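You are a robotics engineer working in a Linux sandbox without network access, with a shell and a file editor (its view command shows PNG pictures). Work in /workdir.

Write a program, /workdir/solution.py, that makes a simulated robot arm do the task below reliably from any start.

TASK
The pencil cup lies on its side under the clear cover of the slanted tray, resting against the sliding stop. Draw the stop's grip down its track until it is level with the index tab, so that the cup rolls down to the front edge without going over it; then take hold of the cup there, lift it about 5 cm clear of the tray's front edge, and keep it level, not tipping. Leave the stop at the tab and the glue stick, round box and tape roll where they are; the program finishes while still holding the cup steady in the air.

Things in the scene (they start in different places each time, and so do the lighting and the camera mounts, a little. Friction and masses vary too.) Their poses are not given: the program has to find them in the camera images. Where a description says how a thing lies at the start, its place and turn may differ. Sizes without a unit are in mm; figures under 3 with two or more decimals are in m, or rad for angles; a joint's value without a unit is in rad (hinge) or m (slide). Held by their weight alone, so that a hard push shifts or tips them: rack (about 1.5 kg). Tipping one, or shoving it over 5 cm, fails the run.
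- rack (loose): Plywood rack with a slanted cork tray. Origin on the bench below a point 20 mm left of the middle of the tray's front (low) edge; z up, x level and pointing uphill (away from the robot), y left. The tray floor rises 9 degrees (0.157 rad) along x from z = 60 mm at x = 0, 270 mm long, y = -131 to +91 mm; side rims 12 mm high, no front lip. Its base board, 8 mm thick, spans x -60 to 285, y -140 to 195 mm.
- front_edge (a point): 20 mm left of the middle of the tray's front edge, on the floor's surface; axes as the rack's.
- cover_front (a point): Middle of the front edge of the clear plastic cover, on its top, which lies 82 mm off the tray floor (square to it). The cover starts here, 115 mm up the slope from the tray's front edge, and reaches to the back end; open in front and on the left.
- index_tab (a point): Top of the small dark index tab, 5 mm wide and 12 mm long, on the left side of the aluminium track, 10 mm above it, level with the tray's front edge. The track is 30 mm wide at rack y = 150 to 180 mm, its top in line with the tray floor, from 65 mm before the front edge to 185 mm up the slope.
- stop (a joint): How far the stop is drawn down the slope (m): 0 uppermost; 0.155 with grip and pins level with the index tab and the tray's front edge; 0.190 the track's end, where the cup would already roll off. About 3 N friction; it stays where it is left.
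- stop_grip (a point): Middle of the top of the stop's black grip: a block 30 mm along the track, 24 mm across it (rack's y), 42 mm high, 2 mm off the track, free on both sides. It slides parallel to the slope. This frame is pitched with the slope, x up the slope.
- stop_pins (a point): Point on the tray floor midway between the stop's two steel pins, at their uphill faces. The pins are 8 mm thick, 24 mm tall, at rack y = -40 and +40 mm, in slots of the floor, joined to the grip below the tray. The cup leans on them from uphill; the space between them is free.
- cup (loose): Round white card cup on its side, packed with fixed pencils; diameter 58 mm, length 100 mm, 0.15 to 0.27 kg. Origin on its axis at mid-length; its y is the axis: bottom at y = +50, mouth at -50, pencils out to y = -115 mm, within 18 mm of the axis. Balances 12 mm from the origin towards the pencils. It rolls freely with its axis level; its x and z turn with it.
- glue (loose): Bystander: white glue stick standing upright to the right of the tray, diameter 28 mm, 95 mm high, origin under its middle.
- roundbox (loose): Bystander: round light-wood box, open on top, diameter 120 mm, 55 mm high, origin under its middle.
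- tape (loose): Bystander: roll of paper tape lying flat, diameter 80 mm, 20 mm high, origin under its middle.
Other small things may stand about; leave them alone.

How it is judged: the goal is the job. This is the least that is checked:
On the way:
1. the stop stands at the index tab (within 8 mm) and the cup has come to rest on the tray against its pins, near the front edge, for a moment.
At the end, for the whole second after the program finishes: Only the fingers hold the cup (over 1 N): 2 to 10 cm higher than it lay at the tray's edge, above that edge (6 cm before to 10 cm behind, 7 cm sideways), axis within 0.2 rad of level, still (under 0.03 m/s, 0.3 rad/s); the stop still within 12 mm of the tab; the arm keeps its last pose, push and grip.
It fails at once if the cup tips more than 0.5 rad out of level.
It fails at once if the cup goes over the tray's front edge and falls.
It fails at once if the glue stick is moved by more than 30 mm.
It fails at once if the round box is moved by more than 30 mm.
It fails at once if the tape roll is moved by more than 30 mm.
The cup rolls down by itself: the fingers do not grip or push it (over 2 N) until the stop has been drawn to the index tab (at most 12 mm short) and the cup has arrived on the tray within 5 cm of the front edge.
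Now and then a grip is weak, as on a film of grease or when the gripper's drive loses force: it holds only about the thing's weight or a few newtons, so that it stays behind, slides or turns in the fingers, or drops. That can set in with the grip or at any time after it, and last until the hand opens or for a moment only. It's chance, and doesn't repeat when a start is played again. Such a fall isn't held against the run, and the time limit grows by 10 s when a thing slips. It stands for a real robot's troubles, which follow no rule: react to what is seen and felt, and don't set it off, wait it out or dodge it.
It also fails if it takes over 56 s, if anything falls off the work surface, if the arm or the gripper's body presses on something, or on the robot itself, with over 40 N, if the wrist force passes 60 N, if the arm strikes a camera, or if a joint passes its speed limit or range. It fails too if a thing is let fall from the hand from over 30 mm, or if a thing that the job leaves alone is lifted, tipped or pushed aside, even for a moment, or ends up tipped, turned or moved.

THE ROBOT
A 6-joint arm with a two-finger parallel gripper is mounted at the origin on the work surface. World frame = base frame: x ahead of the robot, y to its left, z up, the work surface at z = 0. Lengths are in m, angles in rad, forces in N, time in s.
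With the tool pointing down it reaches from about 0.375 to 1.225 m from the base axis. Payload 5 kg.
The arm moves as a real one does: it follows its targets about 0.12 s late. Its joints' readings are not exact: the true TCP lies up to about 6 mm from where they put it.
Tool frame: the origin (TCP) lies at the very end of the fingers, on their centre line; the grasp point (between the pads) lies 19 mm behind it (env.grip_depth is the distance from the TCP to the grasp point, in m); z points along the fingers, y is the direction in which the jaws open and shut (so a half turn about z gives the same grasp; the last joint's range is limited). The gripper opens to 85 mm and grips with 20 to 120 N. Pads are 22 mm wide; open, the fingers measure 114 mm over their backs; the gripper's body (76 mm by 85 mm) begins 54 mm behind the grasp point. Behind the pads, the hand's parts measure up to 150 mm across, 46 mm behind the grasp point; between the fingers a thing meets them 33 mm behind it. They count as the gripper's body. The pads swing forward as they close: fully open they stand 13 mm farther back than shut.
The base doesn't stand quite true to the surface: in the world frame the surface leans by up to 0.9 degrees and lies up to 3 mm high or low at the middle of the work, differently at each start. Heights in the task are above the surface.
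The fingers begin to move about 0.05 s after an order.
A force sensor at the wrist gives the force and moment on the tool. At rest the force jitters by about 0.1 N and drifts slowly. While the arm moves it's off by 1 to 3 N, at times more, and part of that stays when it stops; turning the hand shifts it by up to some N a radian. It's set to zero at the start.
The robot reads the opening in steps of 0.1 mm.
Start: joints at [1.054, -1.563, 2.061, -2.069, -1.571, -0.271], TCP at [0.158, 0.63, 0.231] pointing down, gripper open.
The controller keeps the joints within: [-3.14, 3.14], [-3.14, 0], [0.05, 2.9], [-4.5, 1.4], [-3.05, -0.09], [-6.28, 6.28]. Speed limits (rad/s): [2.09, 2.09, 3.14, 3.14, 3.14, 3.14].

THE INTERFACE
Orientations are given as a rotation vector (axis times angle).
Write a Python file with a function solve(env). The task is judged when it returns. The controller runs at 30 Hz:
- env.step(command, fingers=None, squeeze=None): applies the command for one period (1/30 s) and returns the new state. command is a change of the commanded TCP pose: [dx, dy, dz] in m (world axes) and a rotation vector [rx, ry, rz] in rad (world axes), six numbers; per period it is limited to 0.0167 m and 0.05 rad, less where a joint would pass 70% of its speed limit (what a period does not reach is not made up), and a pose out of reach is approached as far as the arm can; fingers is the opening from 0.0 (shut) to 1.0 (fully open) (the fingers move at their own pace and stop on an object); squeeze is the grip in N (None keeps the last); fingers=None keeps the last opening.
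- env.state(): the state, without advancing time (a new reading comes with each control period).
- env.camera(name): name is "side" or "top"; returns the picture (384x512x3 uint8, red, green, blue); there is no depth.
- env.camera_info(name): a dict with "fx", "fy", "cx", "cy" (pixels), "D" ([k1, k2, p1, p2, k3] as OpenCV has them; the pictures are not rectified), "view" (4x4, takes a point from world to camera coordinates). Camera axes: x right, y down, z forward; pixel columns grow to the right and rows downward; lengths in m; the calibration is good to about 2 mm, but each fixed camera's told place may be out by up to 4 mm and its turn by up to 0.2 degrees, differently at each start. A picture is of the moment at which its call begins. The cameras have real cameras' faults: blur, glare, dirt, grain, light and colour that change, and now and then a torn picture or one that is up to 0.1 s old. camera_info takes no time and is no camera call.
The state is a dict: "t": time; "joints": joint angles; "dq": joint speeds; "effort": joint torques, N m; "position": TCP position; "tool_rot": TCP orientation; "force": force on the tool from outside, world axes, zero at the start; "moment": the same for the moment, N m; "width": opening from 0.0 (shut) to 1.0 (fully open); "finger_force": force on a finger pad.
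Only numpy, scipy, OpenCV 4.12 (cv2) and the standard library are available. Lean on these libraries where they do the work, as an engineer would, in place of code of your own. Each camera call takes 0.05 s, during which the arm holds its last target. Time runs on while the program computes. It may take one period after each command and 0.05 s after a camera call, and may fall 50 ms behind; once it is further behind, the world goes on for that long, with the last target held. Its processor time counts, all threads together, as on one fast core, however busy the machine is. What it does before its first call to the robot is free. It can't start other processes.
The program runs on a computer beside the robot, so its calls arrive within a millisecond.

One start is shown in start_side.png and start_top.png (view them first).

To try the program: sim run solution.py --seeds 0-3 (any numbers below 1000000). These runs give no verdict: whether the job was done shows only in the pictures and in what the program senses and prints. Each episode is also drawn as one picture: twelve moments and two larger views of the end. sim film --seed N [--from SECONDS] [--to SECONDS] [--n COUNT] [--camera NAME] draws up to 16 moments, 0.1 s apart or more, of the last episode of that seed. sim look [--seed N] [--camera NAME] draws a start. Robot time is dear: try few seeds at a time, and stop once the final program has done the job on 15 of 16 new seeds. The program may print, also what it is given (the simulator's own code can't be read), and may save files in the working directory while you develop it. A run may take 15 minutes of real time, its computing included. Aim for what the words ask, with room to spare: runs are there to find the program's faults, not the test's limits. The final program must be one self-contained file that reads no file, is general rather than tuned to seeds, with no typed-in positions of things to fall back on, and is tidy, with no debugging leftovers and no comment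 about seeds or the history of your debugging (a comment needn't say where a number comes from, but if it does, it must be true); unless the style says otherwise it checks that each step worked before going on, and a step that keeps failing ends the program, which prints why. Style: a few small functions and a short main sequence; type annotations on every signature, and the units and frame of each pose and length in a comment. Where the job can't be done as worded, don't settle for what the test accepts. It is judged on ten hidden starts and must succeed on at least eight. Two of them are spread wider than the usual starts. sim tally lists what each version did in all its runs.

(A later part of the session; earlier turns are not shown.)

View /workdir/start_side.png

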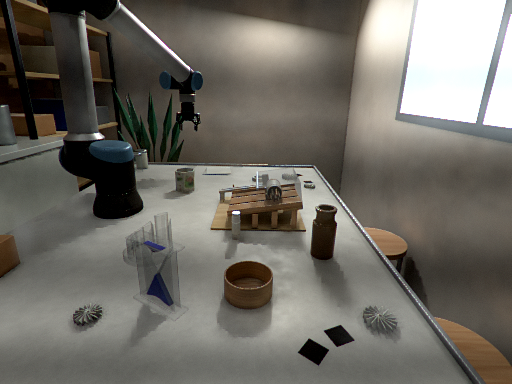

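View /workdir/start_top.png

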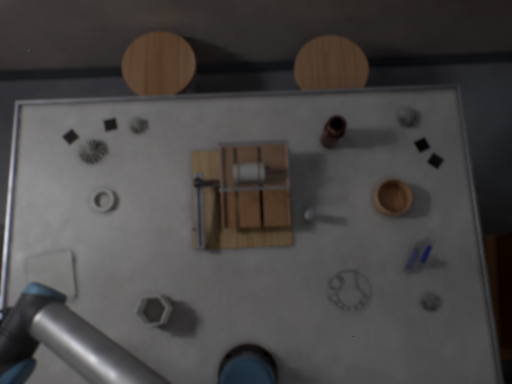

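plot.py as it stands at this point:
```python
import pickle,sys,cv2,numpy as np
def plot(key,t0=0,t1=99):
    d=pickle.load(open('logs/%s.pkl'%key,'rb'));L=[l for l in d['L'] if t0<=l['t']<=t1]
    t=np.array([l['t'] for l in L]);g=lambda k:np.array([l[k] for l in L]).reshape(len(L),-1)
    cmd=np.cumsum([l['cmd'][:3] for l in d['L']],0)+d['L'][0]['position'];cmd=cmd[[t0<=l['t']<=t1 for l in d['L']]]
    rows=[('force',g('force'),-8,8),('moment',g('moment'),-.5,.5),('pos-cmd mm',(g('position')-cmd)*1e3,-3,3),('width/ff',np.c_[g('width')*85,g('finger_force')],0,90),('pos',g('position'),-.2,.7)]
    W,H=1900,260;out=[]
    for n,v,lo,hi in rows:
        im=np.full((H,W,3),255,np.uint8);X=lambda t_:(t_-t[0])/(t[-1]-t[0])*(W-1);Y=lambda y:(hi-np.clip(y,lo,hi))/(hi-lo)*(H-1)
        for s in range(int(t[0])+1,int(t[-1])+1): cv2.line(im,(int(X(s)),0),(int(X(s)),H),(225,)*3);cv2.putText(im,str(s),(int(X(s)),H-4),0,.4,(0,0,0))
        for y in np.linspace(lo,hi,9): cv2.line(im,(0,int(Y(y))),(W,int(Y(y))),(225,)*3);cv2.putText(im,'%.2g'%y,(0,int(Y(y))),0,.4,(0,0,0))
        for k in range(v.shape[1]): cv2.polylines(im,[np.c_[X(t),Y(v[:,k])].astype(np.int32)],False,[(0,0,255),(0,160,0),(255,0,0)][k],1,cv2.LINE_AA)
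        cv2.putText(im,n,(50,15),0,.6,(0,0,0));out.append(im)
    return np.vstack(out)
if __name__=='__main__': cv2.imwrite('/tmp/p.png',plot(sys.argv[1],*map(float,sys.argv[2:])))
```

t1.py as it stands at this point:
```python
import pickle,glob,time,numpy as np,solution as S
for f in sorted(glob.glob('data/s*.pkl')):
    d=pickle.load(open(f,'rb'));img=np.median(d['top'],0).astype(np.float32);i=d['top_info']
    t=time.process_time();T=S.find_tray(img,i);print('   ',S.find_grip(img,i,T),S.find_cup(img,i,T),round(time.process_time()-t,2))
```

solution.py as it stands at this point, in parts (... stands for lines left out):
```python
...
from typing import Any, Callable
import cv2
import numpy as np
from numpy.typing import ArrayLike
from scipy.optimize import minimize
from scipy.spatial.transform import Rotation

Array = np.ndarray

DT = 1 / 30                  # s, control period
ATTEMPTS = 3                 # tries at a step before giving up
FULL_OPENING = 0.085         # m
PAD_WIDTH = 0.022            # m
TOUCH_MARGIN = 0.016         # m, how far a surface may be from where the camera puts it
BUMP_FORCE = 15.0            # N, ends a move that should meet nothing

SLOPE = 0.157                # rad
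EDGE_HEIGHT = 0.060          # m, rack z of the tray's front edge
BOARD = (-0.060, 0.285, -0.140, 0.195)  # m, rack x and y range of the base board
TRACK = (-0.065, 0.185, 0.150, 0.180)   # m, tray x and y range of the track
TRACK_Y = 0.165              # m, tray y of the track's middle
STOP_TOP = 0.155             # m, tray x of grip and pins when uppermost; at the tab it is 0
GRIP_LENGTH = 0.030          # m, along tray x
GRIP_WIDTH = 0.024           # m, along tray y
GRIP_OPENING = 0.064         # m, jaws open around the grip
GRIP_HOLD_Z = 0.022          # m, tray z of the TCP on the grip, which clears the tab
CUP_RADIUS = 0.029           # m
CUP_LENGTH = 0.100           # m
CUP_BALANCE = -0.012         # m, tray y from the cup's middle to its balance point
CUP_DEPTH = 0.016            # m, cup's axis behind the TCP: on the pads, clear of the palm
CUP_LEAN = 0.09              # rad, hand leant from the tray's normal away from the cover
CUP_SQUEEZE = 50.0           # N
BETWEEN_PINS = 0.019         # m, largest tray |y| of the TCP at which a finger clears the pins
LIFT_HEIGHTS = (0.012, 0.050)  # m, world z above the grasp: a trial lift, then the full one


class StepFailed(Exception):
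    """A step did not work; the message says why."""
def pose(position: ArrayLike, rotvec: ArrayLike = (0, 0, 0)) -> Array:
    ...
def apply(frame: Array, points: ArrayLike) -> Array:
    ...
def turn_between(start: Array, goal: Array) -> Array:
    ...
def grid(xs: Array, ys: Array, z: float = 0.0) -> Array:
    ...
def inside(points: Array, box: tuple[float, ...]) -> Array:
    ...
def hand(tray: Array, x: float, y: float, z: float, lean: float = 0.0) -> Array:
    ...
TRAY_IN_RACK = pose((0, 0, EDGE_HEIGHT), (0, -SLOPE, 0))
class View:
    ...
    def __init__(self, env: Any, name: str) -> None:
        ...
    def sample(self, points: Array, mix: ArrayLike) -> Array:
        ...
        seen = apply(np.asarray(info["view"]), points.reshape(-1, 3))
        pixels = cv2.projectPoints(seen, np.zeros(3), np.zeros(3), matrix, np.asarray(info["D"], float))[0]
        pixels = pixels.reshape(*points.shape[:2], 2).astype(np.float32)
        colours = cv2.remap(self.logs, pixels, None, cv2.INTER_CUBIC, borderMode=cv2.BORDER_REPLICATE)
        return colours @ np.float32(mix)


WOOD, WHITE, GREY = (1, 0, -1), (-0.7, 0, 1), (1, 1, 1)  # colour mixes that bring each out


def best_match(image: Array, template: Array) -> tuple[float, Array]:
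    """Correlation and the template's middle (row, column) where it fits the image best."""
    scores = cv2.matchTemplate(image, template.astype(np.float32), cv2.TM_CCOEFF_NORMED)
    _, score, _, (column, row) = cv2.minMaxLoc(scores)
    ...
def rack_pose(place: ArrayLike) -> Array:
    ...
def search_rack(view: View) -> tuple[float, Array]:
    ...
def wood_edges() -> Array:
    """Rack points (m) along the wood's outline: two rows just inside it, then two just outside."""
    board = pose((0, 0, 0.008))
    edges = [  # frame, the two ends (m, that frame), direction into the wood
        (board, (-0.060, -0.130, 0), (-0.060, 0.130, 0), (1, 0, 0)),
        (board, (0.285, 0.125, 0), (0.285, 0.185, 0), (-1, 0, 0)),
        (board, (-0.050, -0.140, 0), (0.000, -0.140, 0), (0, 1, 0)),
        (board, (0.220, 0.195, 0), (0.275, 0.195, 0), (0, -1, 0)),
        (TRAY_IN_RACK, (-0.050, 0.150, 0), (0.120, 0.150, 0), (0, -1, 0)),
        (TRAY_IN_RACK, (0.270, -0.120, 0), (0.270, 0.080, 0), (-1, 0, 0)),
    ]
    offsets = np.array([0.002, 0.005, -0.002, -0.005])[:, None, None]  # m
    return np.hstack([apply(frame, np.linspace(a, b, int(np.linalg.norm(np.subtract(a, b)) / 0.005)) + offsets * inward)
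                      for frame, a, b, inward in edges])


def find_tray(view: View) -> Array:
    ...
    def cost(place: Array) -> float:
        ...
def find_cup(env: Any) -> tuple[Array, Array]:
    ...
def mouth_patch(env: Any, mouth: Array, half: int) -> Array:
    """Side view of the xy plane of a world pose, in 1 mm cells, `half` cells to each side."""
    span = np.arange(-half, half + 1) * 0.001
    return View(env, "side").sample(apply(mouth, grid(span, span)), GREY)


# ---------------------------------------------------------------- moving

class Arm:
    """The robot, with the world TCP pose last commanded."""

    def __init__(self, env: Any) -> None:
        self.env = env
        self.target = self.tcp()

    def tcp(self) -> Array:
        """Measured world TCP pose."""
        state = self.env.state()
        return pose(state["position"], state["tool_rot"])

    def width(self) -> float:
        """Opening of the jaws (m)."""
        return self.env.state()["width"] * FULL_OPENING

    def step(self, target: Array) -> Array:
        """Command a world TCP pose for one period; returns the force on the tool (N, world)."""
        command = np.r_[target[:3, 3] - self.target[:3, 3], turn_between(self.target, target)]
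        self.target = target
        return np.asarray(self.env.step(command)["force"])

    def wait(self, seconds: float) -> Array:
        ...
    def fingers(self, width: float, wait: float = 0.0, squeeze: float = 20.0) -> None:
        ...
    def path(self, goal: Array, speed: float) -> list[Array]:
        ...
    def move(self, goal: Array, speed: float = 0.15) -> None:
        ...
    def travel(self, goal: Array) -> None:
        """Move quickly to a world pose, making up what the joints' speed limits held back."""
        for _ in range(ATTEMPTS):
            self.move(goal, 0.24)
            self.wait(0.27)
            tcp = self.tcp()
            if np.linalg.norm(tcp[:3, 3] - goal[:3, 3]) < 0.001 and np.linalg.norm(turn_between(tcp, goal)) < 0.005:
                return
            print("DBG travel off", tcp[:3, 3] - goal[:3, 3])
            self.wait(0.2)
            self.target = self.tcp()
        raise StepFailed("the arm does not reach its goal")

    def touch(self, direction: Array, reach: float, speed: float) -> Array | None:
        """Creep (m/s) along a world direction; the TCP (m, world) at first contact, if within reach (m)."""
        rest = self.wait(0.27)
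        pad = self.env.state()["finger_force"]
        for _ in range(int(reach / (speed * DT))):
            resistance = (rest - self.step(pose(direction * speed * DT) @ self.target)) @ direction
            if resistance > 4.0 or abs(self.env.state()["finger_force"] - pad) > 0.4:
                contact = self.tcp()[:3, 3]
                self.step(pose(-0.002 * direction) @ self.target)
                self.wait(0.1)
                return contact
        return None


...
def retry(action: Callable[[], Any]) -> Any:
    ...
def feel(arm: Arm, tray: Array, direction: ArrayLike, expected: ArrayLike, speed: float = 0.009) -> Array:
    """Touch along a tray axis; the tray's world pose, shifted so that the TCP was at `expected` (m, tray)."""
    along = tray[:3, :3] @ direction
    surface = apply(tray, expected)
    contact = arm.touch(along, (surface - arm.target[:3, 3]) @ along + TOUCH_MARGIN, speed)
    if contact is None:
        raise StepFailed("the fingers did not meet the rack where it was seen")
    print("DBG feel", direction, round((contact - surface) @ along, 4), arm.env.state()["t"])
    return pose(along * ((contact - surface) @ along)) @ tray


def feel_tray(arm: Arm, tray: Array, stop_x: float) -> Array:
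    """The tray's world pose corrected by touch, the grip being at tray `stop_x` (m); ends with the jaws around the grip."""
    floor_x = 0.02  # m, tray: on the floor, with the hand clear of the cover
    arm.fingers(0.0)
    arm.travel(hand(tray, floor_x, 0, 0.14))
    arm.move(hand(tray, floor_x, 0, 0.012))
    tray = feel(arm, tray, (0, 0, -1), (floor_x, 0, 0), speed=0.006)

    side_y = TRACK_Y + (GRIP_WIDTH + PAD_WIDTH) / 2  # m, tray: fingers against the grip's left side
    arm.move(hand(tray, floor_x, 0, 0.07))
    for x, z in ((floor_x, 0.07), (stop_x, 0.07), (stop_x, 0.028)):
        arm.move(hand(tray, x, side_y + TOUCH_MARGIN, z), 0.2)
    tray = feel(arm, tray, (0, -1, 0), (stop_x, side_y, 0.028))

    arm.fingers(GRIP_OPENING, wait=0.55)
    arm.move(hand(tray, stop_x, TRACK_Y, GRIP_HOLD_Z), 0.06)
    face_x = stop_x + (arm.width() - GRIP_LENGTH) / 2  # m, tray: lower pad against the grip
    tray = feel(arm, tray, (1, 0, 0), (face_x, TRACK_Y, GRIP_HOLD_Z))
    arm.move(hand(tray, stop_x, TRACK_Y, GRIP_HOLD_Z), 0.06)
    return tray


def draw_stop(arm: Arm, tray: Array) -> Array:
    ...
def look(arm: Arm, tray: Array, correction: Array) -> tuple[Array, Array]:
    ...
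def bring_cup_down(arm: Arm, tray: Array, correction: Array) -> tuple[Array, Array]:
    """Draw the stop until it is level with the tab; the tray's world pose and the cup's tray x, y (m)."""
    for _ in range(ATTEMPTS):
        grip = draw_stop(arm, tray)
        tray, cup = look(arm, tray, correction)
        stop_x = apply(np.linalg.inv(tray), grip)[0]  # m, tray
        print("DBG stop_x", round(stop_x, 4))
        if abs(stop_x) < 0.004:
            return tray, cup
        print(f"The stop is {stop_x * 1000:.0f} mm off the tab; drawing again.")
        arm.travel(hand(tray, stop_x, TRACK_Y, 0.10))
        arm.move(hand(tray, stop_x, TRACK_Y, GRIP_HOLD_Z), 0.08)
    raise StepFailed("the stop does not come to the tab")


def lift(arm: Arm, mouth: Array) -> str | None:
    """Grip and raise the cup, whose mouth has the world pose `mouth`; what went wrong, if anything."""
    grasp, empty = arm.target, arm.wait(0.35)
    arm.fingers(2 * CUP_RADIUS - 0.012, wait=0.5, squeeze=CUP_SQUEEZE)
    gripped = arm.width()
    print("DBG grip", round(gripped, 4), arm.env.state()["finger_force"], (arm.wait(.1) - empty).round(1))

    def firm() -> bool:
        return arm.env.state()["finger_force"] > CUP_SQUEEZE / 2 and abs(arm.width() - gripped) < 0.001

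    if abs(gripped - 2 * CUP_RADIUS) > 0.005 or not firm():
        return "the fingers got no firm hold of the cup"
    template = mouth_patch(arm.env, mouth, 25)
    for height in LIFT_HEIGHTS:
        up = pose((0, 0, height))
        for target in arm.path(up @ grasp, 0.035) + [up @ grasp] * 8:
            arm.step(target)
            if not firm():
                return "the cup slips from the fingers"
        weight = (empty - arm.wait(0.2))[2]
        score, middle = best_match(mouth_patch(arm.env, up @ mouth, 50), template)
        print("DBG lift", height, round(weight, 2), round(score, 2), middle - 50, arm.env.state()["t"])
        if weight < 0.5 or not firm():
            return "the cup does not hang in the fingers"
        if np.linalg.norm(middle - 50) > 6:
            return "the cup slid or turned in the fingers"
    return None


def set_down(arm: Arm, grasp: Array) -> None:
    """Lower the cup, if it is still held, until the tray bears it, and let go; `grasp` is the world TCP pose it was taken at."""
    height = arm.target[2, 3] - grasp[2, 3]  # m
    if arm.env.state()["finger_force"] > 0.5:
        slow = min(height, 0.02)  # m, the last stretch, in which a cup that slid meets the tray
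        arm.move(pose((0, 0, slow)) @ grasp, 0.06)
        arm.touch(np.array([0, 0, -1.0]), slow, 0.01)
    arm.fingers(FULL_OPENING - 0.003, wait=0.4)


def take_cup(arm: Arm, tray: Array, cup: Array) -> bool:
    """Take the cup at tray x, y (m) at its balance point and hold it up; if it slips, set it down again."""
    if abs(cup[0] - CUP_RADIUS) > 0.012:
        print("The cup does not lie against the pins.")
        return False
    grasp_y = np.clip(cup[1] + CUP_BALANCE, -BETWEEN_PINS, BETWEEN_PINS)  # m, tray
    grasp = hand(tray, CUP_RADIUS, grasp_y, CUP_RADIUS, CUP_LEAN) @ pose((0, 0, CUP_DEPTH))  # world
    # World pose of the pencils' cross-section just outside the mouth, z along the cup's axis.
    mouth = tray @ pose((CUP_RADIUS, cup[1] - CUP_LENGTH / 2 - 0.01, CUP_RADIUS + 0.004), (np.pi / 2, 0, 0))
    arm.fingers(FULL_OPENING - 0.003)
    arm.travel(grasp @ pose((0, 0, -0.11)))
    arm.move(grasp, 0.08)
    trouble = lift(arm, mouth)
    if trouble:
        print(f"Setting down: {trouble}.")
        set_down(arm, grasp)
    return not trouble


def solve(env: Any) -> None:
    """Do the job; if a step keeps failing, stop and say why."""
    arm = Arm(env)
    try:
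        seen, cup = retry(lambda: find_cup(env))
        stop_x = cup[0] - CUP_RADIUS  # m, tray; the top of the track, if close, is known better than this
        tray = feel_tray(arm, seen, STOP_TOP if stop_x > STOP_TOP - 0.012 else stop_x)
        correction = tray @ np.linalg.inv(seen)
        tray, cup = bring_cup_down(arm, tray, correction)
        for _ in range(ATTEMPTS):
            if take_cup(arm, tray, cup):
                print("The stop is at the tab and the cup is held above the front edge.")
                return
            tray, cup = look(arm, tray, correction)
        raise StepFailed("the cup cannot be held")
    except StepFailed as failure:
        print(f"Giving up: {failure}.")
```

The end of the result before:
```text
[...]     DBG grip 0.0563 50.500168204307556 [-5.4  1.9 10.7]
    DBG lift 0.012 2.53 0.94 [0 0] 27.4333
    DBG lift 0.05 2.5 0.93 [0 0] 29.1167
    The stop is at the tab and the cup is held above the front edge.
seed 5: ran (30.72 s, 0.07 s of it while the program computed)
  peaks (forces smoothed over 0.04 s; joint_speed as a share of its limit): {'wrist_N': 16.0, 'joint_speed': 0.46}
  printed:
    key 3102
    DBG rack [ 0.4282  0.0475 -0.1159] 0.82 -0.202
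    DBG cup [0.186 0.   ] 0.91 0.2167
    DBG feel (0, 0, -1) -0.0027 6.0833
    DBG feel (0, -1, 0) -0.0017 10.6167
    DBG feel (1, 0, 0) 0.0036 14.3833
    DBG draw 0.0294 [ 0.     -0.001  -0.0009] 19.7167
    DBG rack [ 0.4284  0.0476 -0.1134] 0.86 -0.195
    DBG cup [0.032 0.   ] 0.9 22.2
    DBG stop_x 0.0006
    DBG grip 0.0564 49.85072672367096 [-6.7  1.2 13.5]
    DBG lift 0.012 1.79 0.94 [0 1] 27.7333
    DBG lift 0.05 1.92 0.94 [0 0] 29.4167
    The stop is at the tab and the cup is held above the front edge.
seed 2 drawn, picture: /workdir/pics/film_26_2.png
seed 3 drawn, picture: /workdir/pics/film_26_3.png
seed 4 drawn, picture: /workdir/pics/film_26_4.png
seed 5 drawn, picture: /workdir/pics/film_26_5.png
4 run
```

```bash
cd /workdir; cat > t4.py <<'E'
import pickle,sys,cv2,numpy as np,solution as S,io,contextlib
class E:
    def __init__(s,d,a): s.d=d;s.a=a-1
    def camera_info(s,n): return s.d[n]
    def camera(s,n): s.a+=1;assert s.d['I'][s.a][1]==n;return s.d['I'][s.a][2]
R=[]
for k in sys.argv[1:]:
    d=pickle.load(open('logs/%s.pkl'%k,'rb'));r=[]
    for a,c in((0,.155),(3,0)):
        v=S.View(E(d,a),'top')
        with contextlib.redirect_stdout(io.StringIO()): T=S.find_tray(v)
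        v.logs=np.median([x[2] for x in d['I'][a:a+3]],0).astype(np.float32)
        o=v.sample(S.apply(T,S.grid(c+np.arange(.04,-.04,-.00025)[:320],np.arange(.205,.135,-.00025)[:280],.044)),(1,1,1))
        o=cv2.cvtColor(cv2.normalize(o,None,0,255,cv2.NORM_MINMAX).astype(np.uint8),cv2.COLOR_GRAY2BGR)
        for y in(100,160,220): cv2.line(o,(0,y),(25,y),(0,0,255));cv2.line(o,(255,y),(280,y),(0,0,255))
        r.append(o)
    R.append(np.vstack(r))
while len(R)%6 and len(R)>6: R.append(R[0]*0)
cv2.imwrite('/tmp/z.png',np.vstack([np.hstack(R[i:i+6]) for i in range(0,len(R),6)]))
E
python3 t4.py 3939 55359 58612 3102 10882 31971
```

View /tmp/z.png

View /workdir/pics/film_26_3.png

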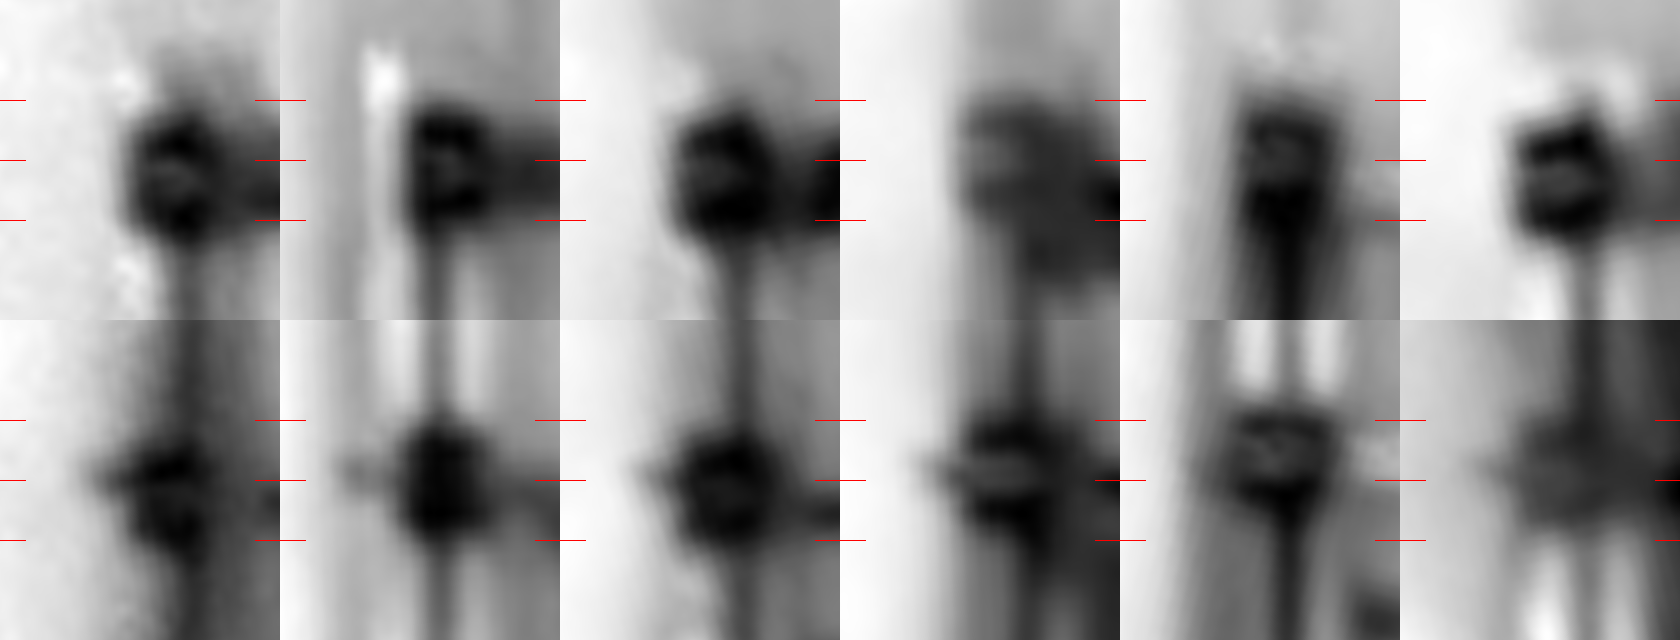

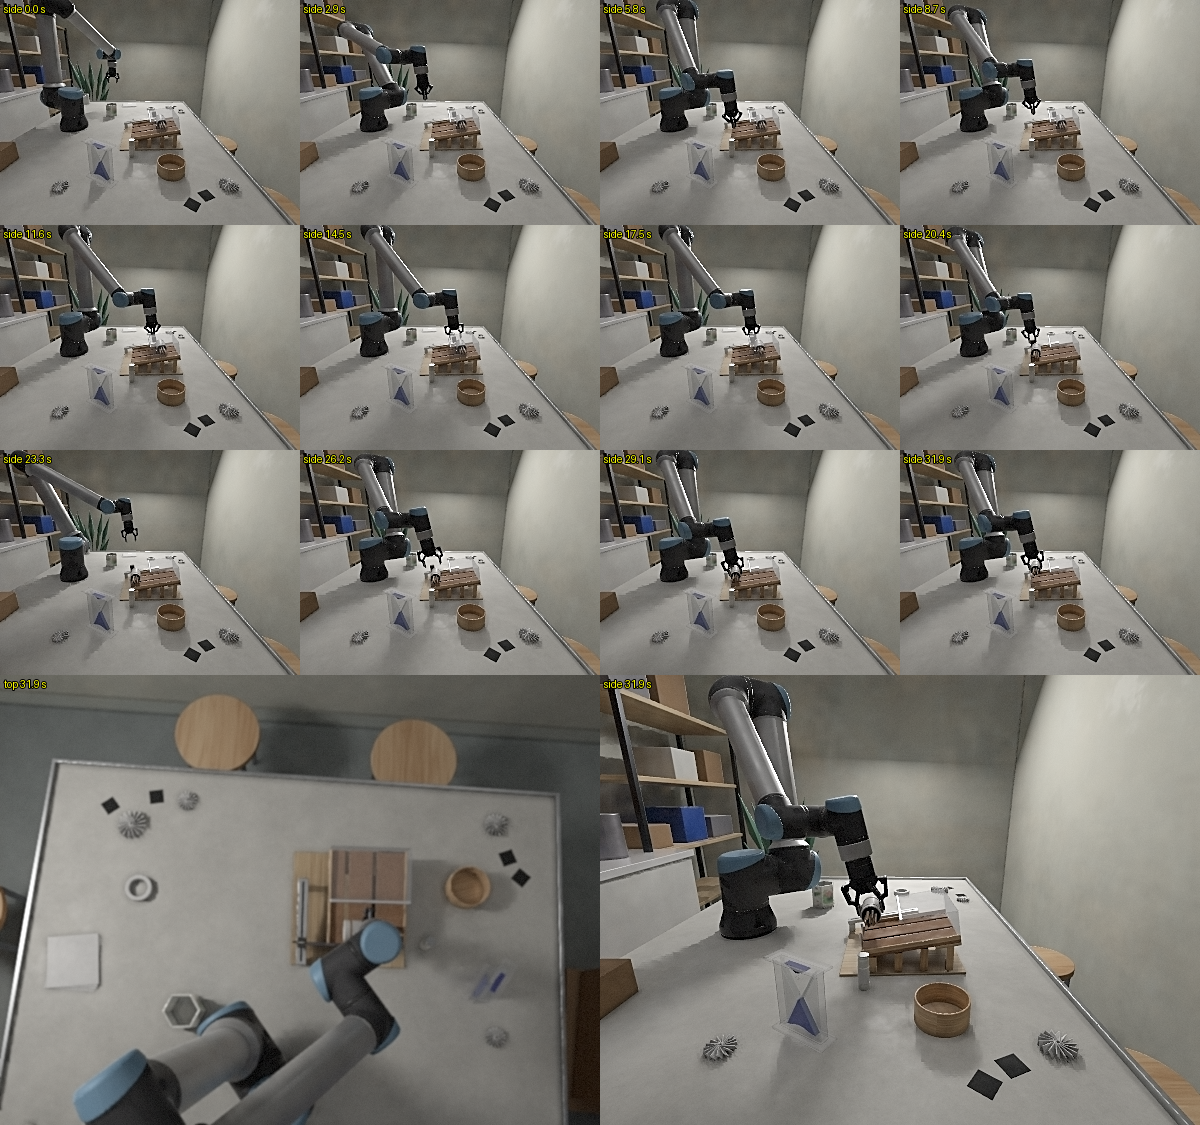

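```bash
cd /workdir; sed -i 's/(board, (-0.060, -0.130, 0), (-0.060, 0.130, 0), (1, 0, 0)),/(np.eye(4), (-0.060, -0.130, 0), (-0.060, 0.130, 0), (1, 0, 0)),/' solution.py; cat > t5.py <<'E'
import pickle,glob,cv2,numpy as np,solution as S,io,contextlib
from scipy.ndimage import gaussian_filter1d as gf
class E:
    def __init__(s,ims,info): s.ims=ims;s.i=info;s.k=-1
    def camera_info(s,n): return s.i
    def camera(s,n): s.k+=1;return s.ims[s.k%3]
    def state(s): return {'t':0}
C=[(d['top'],d['top_info'],.152) for d in (pickle.load(open(f,'rb')) for f in sorted(glob.glob('data/s*.pkl')))]
for f in sorted(glob.glob('logs/*.pkl')):
    d=pickle.load(open(f,'rb'))
    if len(d['I'])>5: C.append(([x[2] for x in d['I'][3:6]],d['top'],0))
R=[]
for ims,i,c in C:
    e=E(ims,i)
    with contextlib.redirect_stdout(io.StringIO()):
        v=S.View(e,'top');T=S.find_tray(v);cs=[]
        for m in(-.7,-.85,-1): S.WHITE=(m,0,1);cs.append(S.find_cup(e)[1][0]*1e3-28.6)
    v.logs=np.log(np.median(ims,0).astype(np.float32)+4)
    xs=np.arange(-.02,.02,.00025)
    def peak(c,y0,y1,z,sg):
        p=v.sample(S.apply(T,S.grid(c+xs,np.linspace(y0,y1,8),z)),(1,1,1)).mean(1)*sg
        r=-gf(p,12,order=2);r[np.abs(xs)>.009]=-9;return (c+xs[r.argmax()])*1e3
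    r=[peak(0,.183,.191,.01,-1),peak(c,.158,.172,.044,1)]+cs;R.append(r);print(np.round(r,1))
R=np.array(R);print('tab',np.median(R[:16,0]));D=R[:,2:]-R[:,1:2]
for s in(slice(0,16),slice(16,None)): print(np.median(D[s],0),D[s].std(0))
E
python3 t5.py
```

```text
[  1.5 151.  149.4 149.4 149.4]
[ -0.7 152.5 156.4 154.4 151.4]
[  0.  153.3 154.4 153.4 151.4]
[  1.8 149.8 148.4 148.4 149.4]
[  1.8 151.3 150.4 150.4 149.4]
[  3.  150.3 146.4 147.4 148.4]
[  0.8 155.  157.4 155.4 151.4]
[  0.5 153.  151.4 151.4 151.4]
[  0.3 148.  148.4 147.4 147.4]
[  2.3 148.5 152.4 151.4 149.4]
[  2.5 153.5 150.4 150.4 150.4]
[ -0.5 152.8 154.4 153.4 151.4]
[  0.5 151.3 154.4 152.4 149.4]
[  1.3 155.5 156.4 154.4 151.4]
[  0.5 148.8 151.4 150.4 147.4]
[  1.3 150.5 151.4 150.4 148.4]
[0.  4.3 6.4 4.4 1.4]
[ 0.8  1.8  2.4  0.4 -3.6]
[ 1.   1.3 -3.6 -3.6 -3.6]
[-1.  -4.5 -6.6 -7.6 -8.6]
[ 0.5 -0.7 -0.6 -1.6 -3.6]
[ 0.8 -3.5 -5.6 -6.6 -7.6]
tab 1.0000000000000182
[ 0.9   -0.35  -1.725] [2.32340125 1.62912637 1.17249983]
[-0.975 -2.225 -4.1  ] [2.28065536 1.6687487  0.93169499]
```

```bash
cd /workdir; cat > ed.py <<'E'
s=open('solution.py').read()
def rep(a,b):
    global s
    assert a in s,a; s=s.replace(a,b)
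def cut(a,b,new):
    global s
    i=s.index(a);j=s.index(b,i) if b else len(s);s=s[:i]+new+s[j:]
rep("(-0.7, 0, 1)","(-0.85, 0, 1)")
rep("ATTEMPTS = 3 ","ATTEMPTS = 4 ")
rep("CUP_BALANCE =","CUP_ON_PINS = 0.0286         # m, along tray x from the pins to the axis of the cup leaning on them\nCUP_BALANCE =")
rep('''"""The robot, with the world TCP pose last commanded."""''','''"""The robot, with the world TCP pose last commanded and what touch has taught it about the camera."""''')
rep("        self.target = self.tcp()\n\n    def tcp","        self.target = self.tcp()\n        self.correction = np.zeros(3)  # m, world: from where the top camera puts a thing to where the arm meets it\n\n    def tcp")
rep("def feel(",'''def correct(arm: Arm, tray: Array, shift: Array) -> Array:
    """The tray's world pose moved by `shift` (m, world), which is kept for later looks."""
    arm.correction += shift
    return pose(shift) @ tray


def feel(''')
rep("return pose(along * ((contact - surface) @ along)) @ tray","return correct(arm, tray, along * ((contact - surface) @ along))")
cut("def look(","def lift(",'''def look(arm: Arm, tray: Array) -> tuple[Array, Array]:
    """Leave the top camera's view; the tray's world pose, corrected as felt, and the cup's tray x, y (m)."""
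    arm.move(arm.target @ pose((0, 0, -0.10)))
    arm.travel(hand(tray, 0, 0.42, 0.16))
    seen, cup = retry(lambda: find_cup(arm.env))
    return pose(arm.correction) @ seen, cup


def bring_cup_down(arm: Arm, tray: Array) -> tuple[Array, Array]:
    """Draw the stop until it is level with the tab; the tray's world pose and the cup's tray x, y (m)."""
    for _ in range(ATTEMPTS):
        grip = draw_stop(arm, tray)
        tray, cup = look(arm, tray)
        felt_x, seen_x = apply(np.linalg.inv(tray), grip)[0], cup[0] - CUP_ON_PINS  # m, tray x of the stop
        print("DBG stop_x", round(felt_x, 4), round(seen_x, 4))
        if abs(felt_x - seen_x) > 0.015:
            raise StepFailed("the cup did not follow the stop")
        stop_x = (felt_x + seen_x) / 2
        if abs(stop_x) < 0.0035:
            return tray, cup
        print(f"The stop is {stop_x * 1000:.0f} mm off the tab; drawing again.")
        tray = correct(arm, tray, tray[:3, 0] * (felt_x - stop_x))
        arm.travel(hand(tray, stop_x, TRACK_Y, 0.10))
        arm.move(hand(tray, stop_x, TRACK_Y, GRIP_HOLD_Z), 0.08)
    raise StepFailed("the stop does not come to the tab")


''')
rep("np.linalg.norm(middle - 50) > 6","np.linalg.norm(middle - 50) > 4.5")
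rep("abs(cup[0] - CUP_RADIUS) > 0.012","abs(cup[0] - CUP_ON_PINS) > 0.012")
rep("hand(tray, CUP_RADIUS, grasp_y","hand(tray, CUP_ON_PINS, grasp_y")
rep("pose((CUP_RADIUS, cup[1]","pose((CUP_ON_PINS, cup[1]")
cut("        seen, cup = retry(lambda: find_cup(env))","        for _ in range(ATTEMPTS):\n            if take",'''        tray, cup = retry(lambda: find_cup(env))
        tray = feel_tray(arm, tray, stop_x=min(cup[0] - CUP_ON_PINS, STOP_TOP))
        tray, cup = bring_cup_down(arm, tray)
''')
rep("look(arm, tray, correction)","look(arm, tray)")
open('solution.py','w').write(s)
E
python3 ed.py; cat solution.py wrap.py > dev.py; sim run dev.py --seeds 100-105 | tee r1.txt
```

```text
seed 100: ran (30.41 s, 0.06 s of it while the program computed)
  peaks (forces smoothed over 0.04 s; joint_speed as a share of its limit): {'wrist_N': 12.51, 'joint_speed': 0.48}
  printed:
    key 38868
    DBG rack [ 0.4687 -0.0549 -0.2212] 0.79 -0.223
    DBG cup [0.175 0.004] 0.92 0.2083
    DBG feel (0, 0, -1) -0.0027 6.5083
    DBG feel (0, -1, 0) -0.0083 10.2417
    DBG feel (1, 0, 0) 0.0062 14.3083
    DBG draw 0.0294 [0.0002 0.0009 0.    ] 19.4083
    DBG rack [ 0.4684 -0.0545 -0.2247] 0.78 -0.197
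    DBG cup [0.025 0.007] 0.84 21.925
    DBG stop_x 0.0 -0.0036
    DBG grip 0.0563 51.72839283943176 [-0.3  0.7  5.8]
    DBG lift 0.012 2.93 0.96 [-1  0] 27.425
    DBG lift 0.05 2.83 0.93 [-1 -1] 29.1083
    The stop is at the tab and the cup is held above the front edge.
seed 101: ran (30.84 s, 0.06 s of it while the program computed)
  peaks (forces smoothed over 0.04 s; joint_speed as a share of its limit): {'wrist_N': 11.31, 'joint_speed': 0.42}
  printed:
    key 57789
    DBG rack [0.515  0.0402 0.0466] 0.81 -0.175
    DBG cup [0.179 0.006] 0.92 0.2083
    DBG feel (0, 0, -1) -0.0009 6.575
    DBG feel (0, -1, 0) -0.0024 11.0083
    DBG feel (1, 0, 0) 0.0023 14.6417
    DBG draw 0.0296 [ 0.0005 -0.0001 -0.0034] 19.8417
    DBG rack [0.5152 0.04   0.0445] 0.82 -0.172
    DBG cup [0.028 0.007] 0.88 22.3583
    DBG stop_x -0.0 -0.0006
    DBG grip 0.0563 50.91876804828644 [-3.7  0.7  8.9]
    DBG lift 0.012 2.44 0.94 [-1  0] 27.8583
    DBG lift 0.05 2.09 0.91 [-2  0] 29.5417
    The stop is at the tab and the cup is held above the front edge.
seed 102: ran (31.02 s)
  peaks (forces smoothed over 0.04 s; joint_speed as a share of its limit): {'wrist_N': 10.41, 'joint_speed': 0.44}
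  printed:
    key 28822
    DBG rack [ 0.4847  0.0191 -0.0974] 0.83 -0.201
    DBG cup [0.177 0.005] 0.91 0.15
    DBG feel (0, 0, -1) -0.0023 6.2833
    DBG feel (0, -1, 0) 0.0036 11.3833
    DBG feel (1, 0, 0) 0.0009 14.85
    DBG draw 0.0294 [ 0.0002  0.0007 -0.0011] 20.0167
    DBG rack [ 0.4846  0.0192 -0.0984] 0.83 -0.198
    DBG cup [0.026 0.006] 0.85 22.5333
    DBG stop_x 0.0004 -0.0026
    DBG grip 0.0563 51.53944909572601 [-1.1  0.8  6.4]
    DBG lift 0.012 1.83 0.92 [0 1] 28.0333
    DBG lift 0.05 1.91 0.92 [-1  0] 29.7167
    The stop is at the tab and the cup is held above the front edge.
seed 103: ran (32.6 s, 0.05 s of it while the program computed)
  peaks (forces smoothed over 0.04 s; joint_speed as a share of its limit): {'wrist_N': 12.36, 'joint_speed': 0.5}
  printed:
    key 24284
    DBG rack [ 0.5002 -0.1273  0.1829] 0.82 -0.21
    DBG cup [ 0.177 -0.004] 0.89 0.2
    DBG feel (0, 0, -1) -0.0007 7.1667
    DBG feel (0, -1, 0) 0.0094 12.9
    DBG feel (1, 0, 0) 0.0011 16.4
    DBG draw 0.0294 [ 0.0003  0.0004 -0.0021] 21.5667
    DBG rack [ 0.5006 -0.1267  0.1812] 0.84 -0.199
    DBG cup [ 0.028 -0.002] 0.87 24.0833
    DBG stop_x -0.0005 -0.0006
    DBG grip 0.0563 51.264495849609375 [-3.   1.   7.8]
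    DBG lift 0.012 1.07 0.88 [0 0] 29.6167
    DBG lift 0.05 1.56 0.81 [0 1] 31.3
    The stop is at the tab and the cup is held above the front edge.
seed 104: ran (32.15 s)
  peaks (forces smoothed over 0.04 s; joint_speed as a share of its limit): {'wrist_N': 10.66, 'joint_speed': 0.48}
  printed:
    key 32163
    DBG rack [ 0.4882 -0.0771 -0.1807] 0.82 -0.241
    DBG cup [0.18  0.004] 0.92 0.15
    DBG feel (0, 0, -1) -0.0015 6.7833
    DBG feel (0, -1, 0) -0.0012 11.35
    DBG feel (1, 0, 0) 0.0107 15.9167
    DBG draw 0.0294 [0.0002 0.0011 0.    ] 21.15
    DBG rack [ 0.4885 -0.0769 -0.1854] 0.81 -0.239
    DBG cup [0.028 0.005] 0.83 23.6667
    DBG stop_x -0.0007 -0.0006
    DBG grip 0.0563 51.001914739608765 [-4.   1.5  8.3]
    DBG lift 0.012 1.99 0.92 [-1 -1] 29.1667
    DBG lift 0.05 1.81 0.91 [-1  0] 30.85
    The stop is at the tab and the cup is held above the front edge.
seed 105: ran (38.6 s)
  peaks (forces smoothed over 0.04 s; joint_speed as a share of its limit): {'wrist_N': 15.27, 'joint_speed': 0.48}
  printed:
    key 30745
    DBG rack [ 0.4532 -0.0043  0.0009] 0.85 -0.197
    DBG cup [0.181 0.005] 0.92 0.15
    DBG feel (0, 0, -1) -0.0067 5.5833
    DBG feel (0, -1, 0) 0.0037 10.6833
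    DBG feel (1, 0, 0) -0.0001 14.05
    DBG draw 0.0294 [ 0.     -0.0003 -0.0001] 19.3167
    DBG rack [ 0.4529 -0.0038 -0.0046] 0.86 -0.193
    DBG cup [0.028 0.005] 0.88 21.8333
    DBG stop_x -0.0003 -0.0006
    DBG grip 0.0572 18.78739982843399 [ 2.3 -0.4 -0.4]
    Setting down: the fingers got no firm hold of the cup.
    DBG rack [ 0.4531 -0.0038 -0.0055] 0.86 -0.192
    DBG cup [0.027 0.005] 0.89 30.1167
    DBG grip 0.0563 50.70756554603577 [-4.   1.7 10. ]
    DBG lift 0.012 1.9 0.95 [-1  0] 35.6167
    DBG lift 0.05 1.91 0.93 [-1  0] 37.3
    The stop is at the tab and the cup is held above the front edge.
seed 100 drawn, picture: /workdir/pics/film_32_100.png
seed 101 drawn, picture: /workdir/pics/film_32_101.png
seed 102 drawn, picture: /workdir/pics/film_32_102.png
seed 103 drawn, picture: /workdir/pics/film_32_103.png
seed 104 drawn, picture: /workdir/pics/film_32_104.png
seed 105 drawn, picture: /workdir/pics/film_32_105.png
6 run
```

```bash
cd /workdir; python3 plot.py 30745 24 38; cat > inject.py <<'E'

_step=_Log.step
def _inj(s,c,fingers=None,squeeze=None):
    st=s.e.state()
    if not hasattr(s,'z0') and st['finger_force']>45: s.z0=st['position'][2]
    if hasattr(s,'z0') and not hasattr(s,'done') and st['position'][2]>s.z0+0.047:
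        s.done=1; print('INJECT drop',st['t']); return _step(s,c,fingers=0.72)
    return _step(s,c,fingers,squeeze)
_Log.step=_inj
_ft=feel_tray
def feel_tray(arm,tray,stop_x): return _ft(arm,tray,stop_x-0.009)
E
cat solution.py wrap.py inject.py > dev2.py; sim run dev2.py --seeds 106-107
```

View /tmp/p.png

```text
seed 106: ran (37.55 s)
  peaks (forces smoothed over 0.04 s; joint_speed as a share of its limit): {'wrist_N': 14.04, 'joint_speed': 0.47}
  printed:
    key 42232
    DBG rack [ 0.4816 -0.044  -0.0155] 0.78 -0.225
    DBG cup [ 0.177 -0.002] 0.92 0.15
    DBG feel (0, 0, -1) -0.0023 6.5167
    DBG feel (0, -1, 0) -0.0038 10.7167
    DBG feel (1, 0, 0) 0.0101 15.2167
    DBG draw 0.0296 [ 0.0004  0.0004 -0.0024] 20.15
    DBG rack [ 0.482  -0.0438 -0.0156] 0.79 -0.216
    DBG cup [0.039 0.002] 0.88 22.6667
    DBG stop_x 0.0 0.0104
    The stop is 5 mm off the tab; drawing again.
    DBG draw 0.0296 [ 0.0001 -0.0001 -0.0004] 26.4333
    DBG rack [ 0.4822 -0.0435 -0.0166] 0.79 -0.216
    DBG cup [0.033 0.002] 0.88 28.95
    DBG stop_x 0.0001 0.0044
    DBG grip 0.0563 51.46592438220978 [-1.5  0.7  6.7]
    DBG lift 0.012 1.97 0.93 [ 0 -1] 34.45
    INJECT drop 35.4833
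    Setting down: the cup slips from the fingers.
    Giving up: the hand bumped into something.
seed 107: ran (16.47 s, 0.05 s of it while the program computed)
  peaks (forces smoothed over 0.04 s; joint_speed as a share of its limit): {'wrist_N': 8.99, 'joint_speed': 0.52}
  printed:
    key 45612
    DBG rack [ 0.4346 -0.0328  0.1193] 0.8 -0.214
    DBG cup [0.178 0.   ] 0.92 0.2
    DBG feel (0, 0, -1) -0.0027 6.3667
    DBG feel (0, -1, 0) -0.0069 10.2667
    Giving up: the fingers did not meet the rack where it was seen.
seed 106 drawn, picture: /workdir/pics/film_34_106.png
seed 107 drawn, picture: /workdir/pics/film_34_107.png
2 run
```

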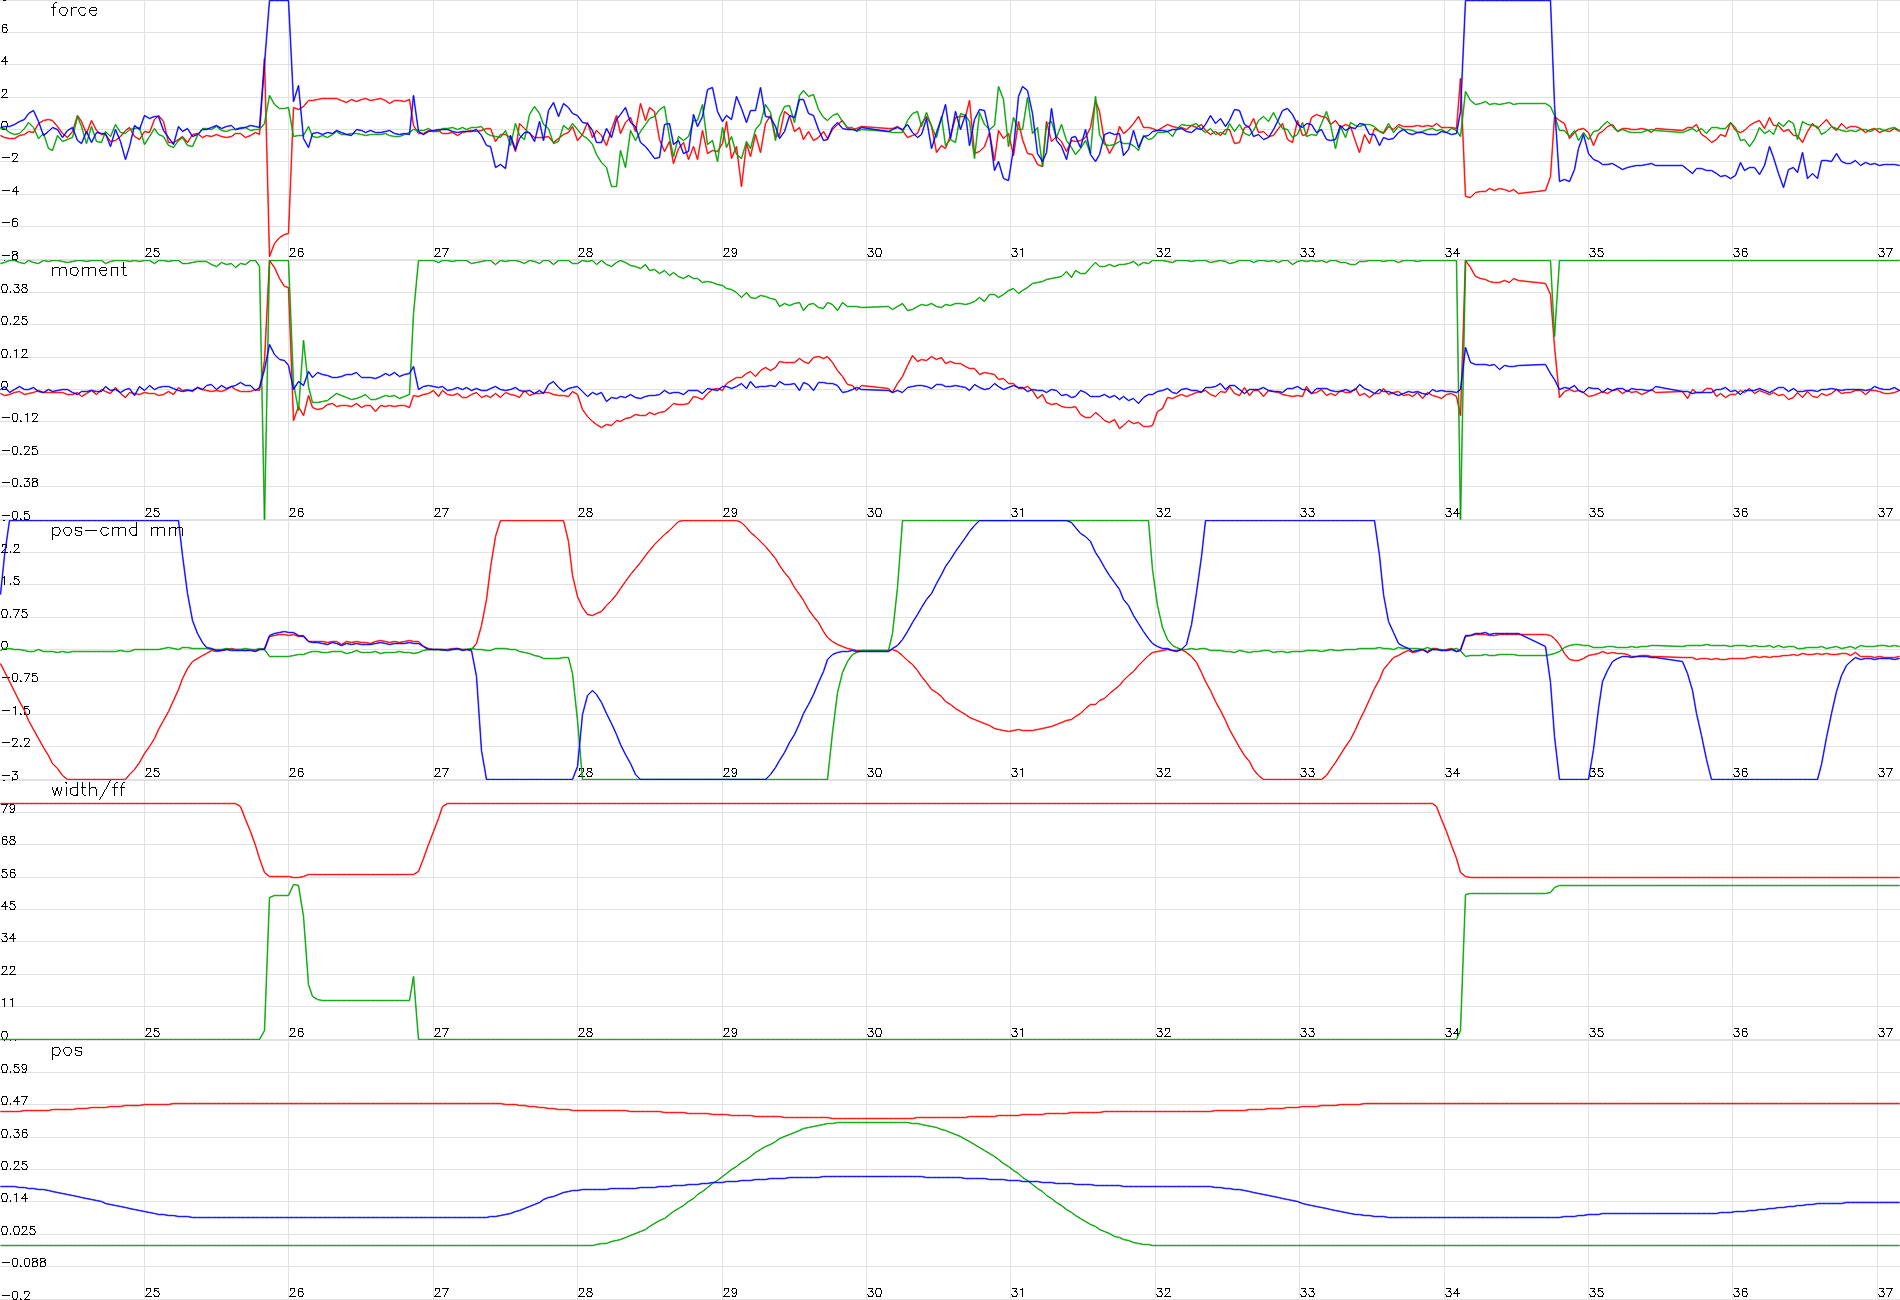

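```bash
cd /workdir; cat > ed.py <<'E'
s=open('solution.py').read()
def rep(a,b):
    global s
    assert a in s,a; s=s.replace(a,b)
def cut(a,b,new):
    global s
    i=s.index(a);j=s.index(b,i) if b else len(s);s=s[:i]+new+s[j:]
rep("TOUCH_MARGIN = 0.016         # m, how far a surface may be from where the camera puts it","TOUCH_MARGIN = 0.018         # m, gap left before touching a side that only the camera has placed")
rep("GRIP_OPENING = 0.064 ","GRIP_OPENING = 0.068 ")
rep("floor_x, 0, 0.012))","floor_x, 0, 0.014))")
rep("@ along + TOUCH_MARGIN, speed)","@ along + 1.5 * TOUCH_MARGIN, speed)")
cut("def set_down(","def take_cup(",'''def set_down(arm: Arm, grasp: Array, empty: Array) -> None:
    """Lower the cup until the tray bears it or it has left the fingers, and open them.

    `grasp` is the world TCP pose at which it was taken, `empty` the force without it (N, world).
    """
    while (height := arm.target[2, 3] - grasp[2, 3]) > 0 and arm.pad_force() > 0.5:
        speed = 0.035 if height > 0.022 else 0.012  # m/s; slow where a cup that slid meets the tray
        if (arm.step(pose((0, 0, -min(speed * DT, height))) @ arm.target) - empty)[2] > 3.0:
            break
    arm.fingers(CUP_OPENING, wait=0.4)


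''')
rep('''    def step(self''','''    def pad_force(self) -> float:
        """Force on a finger pad (N)."""
        return self.env.state()["finger_force"]

    def step(self''')
rep('pad = self.env.state()["finger_force"]\n        for','pad = self.pad_force()\n        for')
rep('abs(self.env.state()["finger_force"] - pad) > 0.4','self.pad_force() > pad + 0.4')
rep('return arm.env.state()["finger_force"] > CUP','return arm.pad_force() > CUP')
rep("arm.fingers(FULL_OPENING - 0.003)","arm.fingers(CUP_OPENING)")
rep("CUP_SQUEEZE = 50","CUP_OPENING = 0.082          # m, jaws open around the cup\nCUP_SQUEEZE = 50")
rep('''def lift(arm: Arm, mouth: Array) -> str | None:
    """Grip and raise the cup, whose mouth has the world pose `mouth`; what went wrong, if anything."""
    grasp, empty = arm.target, arm.wait(0.35)
''','''def lift(arm: Arm, mouth: Array, empty: Array) -> str | None:
    """Grip and raise the cup; what went wrong, if anything.

    `mouth` is the world pose of the cup's mouth, `empty` the force without the cup (N, world).
    """
    grasp = arm.target
''')
rep("    trouble = lift(arm, mouth)","    empty = arm.wait(0.35)\n    trouble = lift(arm, mouth, empty)")
rep("set_down(arm, grasp)","set_down(arm, grasp, empty)")
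open('solution.py','w').write(s)
E
python3 ed.py; cat solution.py wrap.py inject.py > dev2.py; sim run dev2.py --seeds 106-107
```

```text
seed 106: ran (48.12 s)
  peaks (forces smoothed over 0.04 s; joint_speed as a share of its limit): {'wrist_N': 14.04, 'joint_speed': 0.47}
  printed:
    key 42232
    DBG rack [ 0.4816 -0.044  -0.0155] 0.78 -0.225
    DBG cup [ 0.177 -0.002] 0.92 0.15
    DBG feel (0, 0, -1) -0.0023 6.85
    DBG feel (0, -1, 0) -0.0038 11.2833
    DBG feel (1, 0, 0) 0.0103 16.0167
    DBG draw 0.0296 [ 0.0004  0.0005 -0.0024] 20.95
    DBG rack [ 0.4821 -0.0442 -0.0165] 0.79 -0.217
    DBG cup [0.039 0.002] 0.89 23.4667
    DBG stop_x -0.0002 0.0104
    The stop is 5 mm off the tab; drawing again.
    DBG draw 0.0294 [ 0.0001 -0.     -0.0004] 27.2333
    DBG rack [ 0.4821 -0.0437 -0.0152] 0.79 -0.22
    DBG cup [0.034 0.002] 0.89 29.75
    DBG stop_x 0.0007 0.0054
    DBG grip 0.0563 50.69505572319031 [-4.7  1.3  9.9]
    DBG lift 0.012 1.8 0.95 [ 0 -1] 35.25
    INJECT drop 36.2833
    Setting down: the cup slips from the fingers.
    DBG rack [ 0.4821 -0.0439 -0.015 ] 0.79 -0.219
    DBG cup [0.034 0.012] 0.88 39.6667
    DBG grip 0.0563 50.69125592708588 [-4.5  1.2 10.1]
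    DBG lift 0.012 2.03 0.94 [-1 -2] 45.1333
    DBG lift 0.05 1.98 0.94 [ 0 -1] 46.8167
    The stop is at the tab and the cup is held above the front edge.
seed 107: ran (48.42 s, 0.07 s of it while the program computed)
  peaks (forces smoothed over 0.04 s; joint_speed as a share of its limit): {'wrist_N': 18.41, 'joint_speed': 0.52}
  printed:
    key 45612
    DBG rack [ 0.4346 -0.0328  0.1193] 0.8 -0.214
    DBG cup [0.178 0.   ] 0.92 0.2167
    DBG feel (0, 0, -1) -0.0027 6.7167
    DBG feel (0, -1, 0) -0.0068 10.85
    DBG feel (1, 0, 0) 0.0165 16.2833
    DBG draw 0.0294 [ 0.      0.0002 -0.0003] 21.25
    DBG rack [ 0.4343 -0.0323  0.1155] 0.79 -0.19
    DBG cup [0.039 0.003] 0.9 23.7667
    DBG stop_x -0.0001 0.0104
    The stop is 5 mm off the tab; drawing again.
    DBG draw 0.0294 [ 0.      0.     -0.0003] 27.5333
    DBG rack [ 0.4345 -0.0326  0.1163] 0.78 -0.192
    DBG cup [0.033 0.004] 0.89 30.05
    DBG stop_x 0.0002 0.0044
    DBG grip 0.0563 50.62163293361664 [-4.9  1.4 10.3]
    DBG lift 0.012 2.86 0.9 [ 0 -1] 35.55
    INJECT drop 36.5833
    Setting down: the cup slips from the fingers.
    DBG rack [ 0.4347 -0.0328  0.1181] 0.79 -0.191
    DBG cup [0.029 0.017] 0.83 39.9667
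    DBG grip 0.0576 47.72233843803406 [-7.   2.  15.8]
    DBG lift 0.012 3.04 0.91 [-1 -2] 45.4333
    DBG lift 0.05 2.64 0.85 [-2 -1] 47.1167
    The stop is at the tab and the cup is held above the front edge.
seed 106 drawn, picture: /workdir/pics/film_36_106.png
seed 107 drawn, picture: /workdir/pics/film_36_107.png
2 run
```

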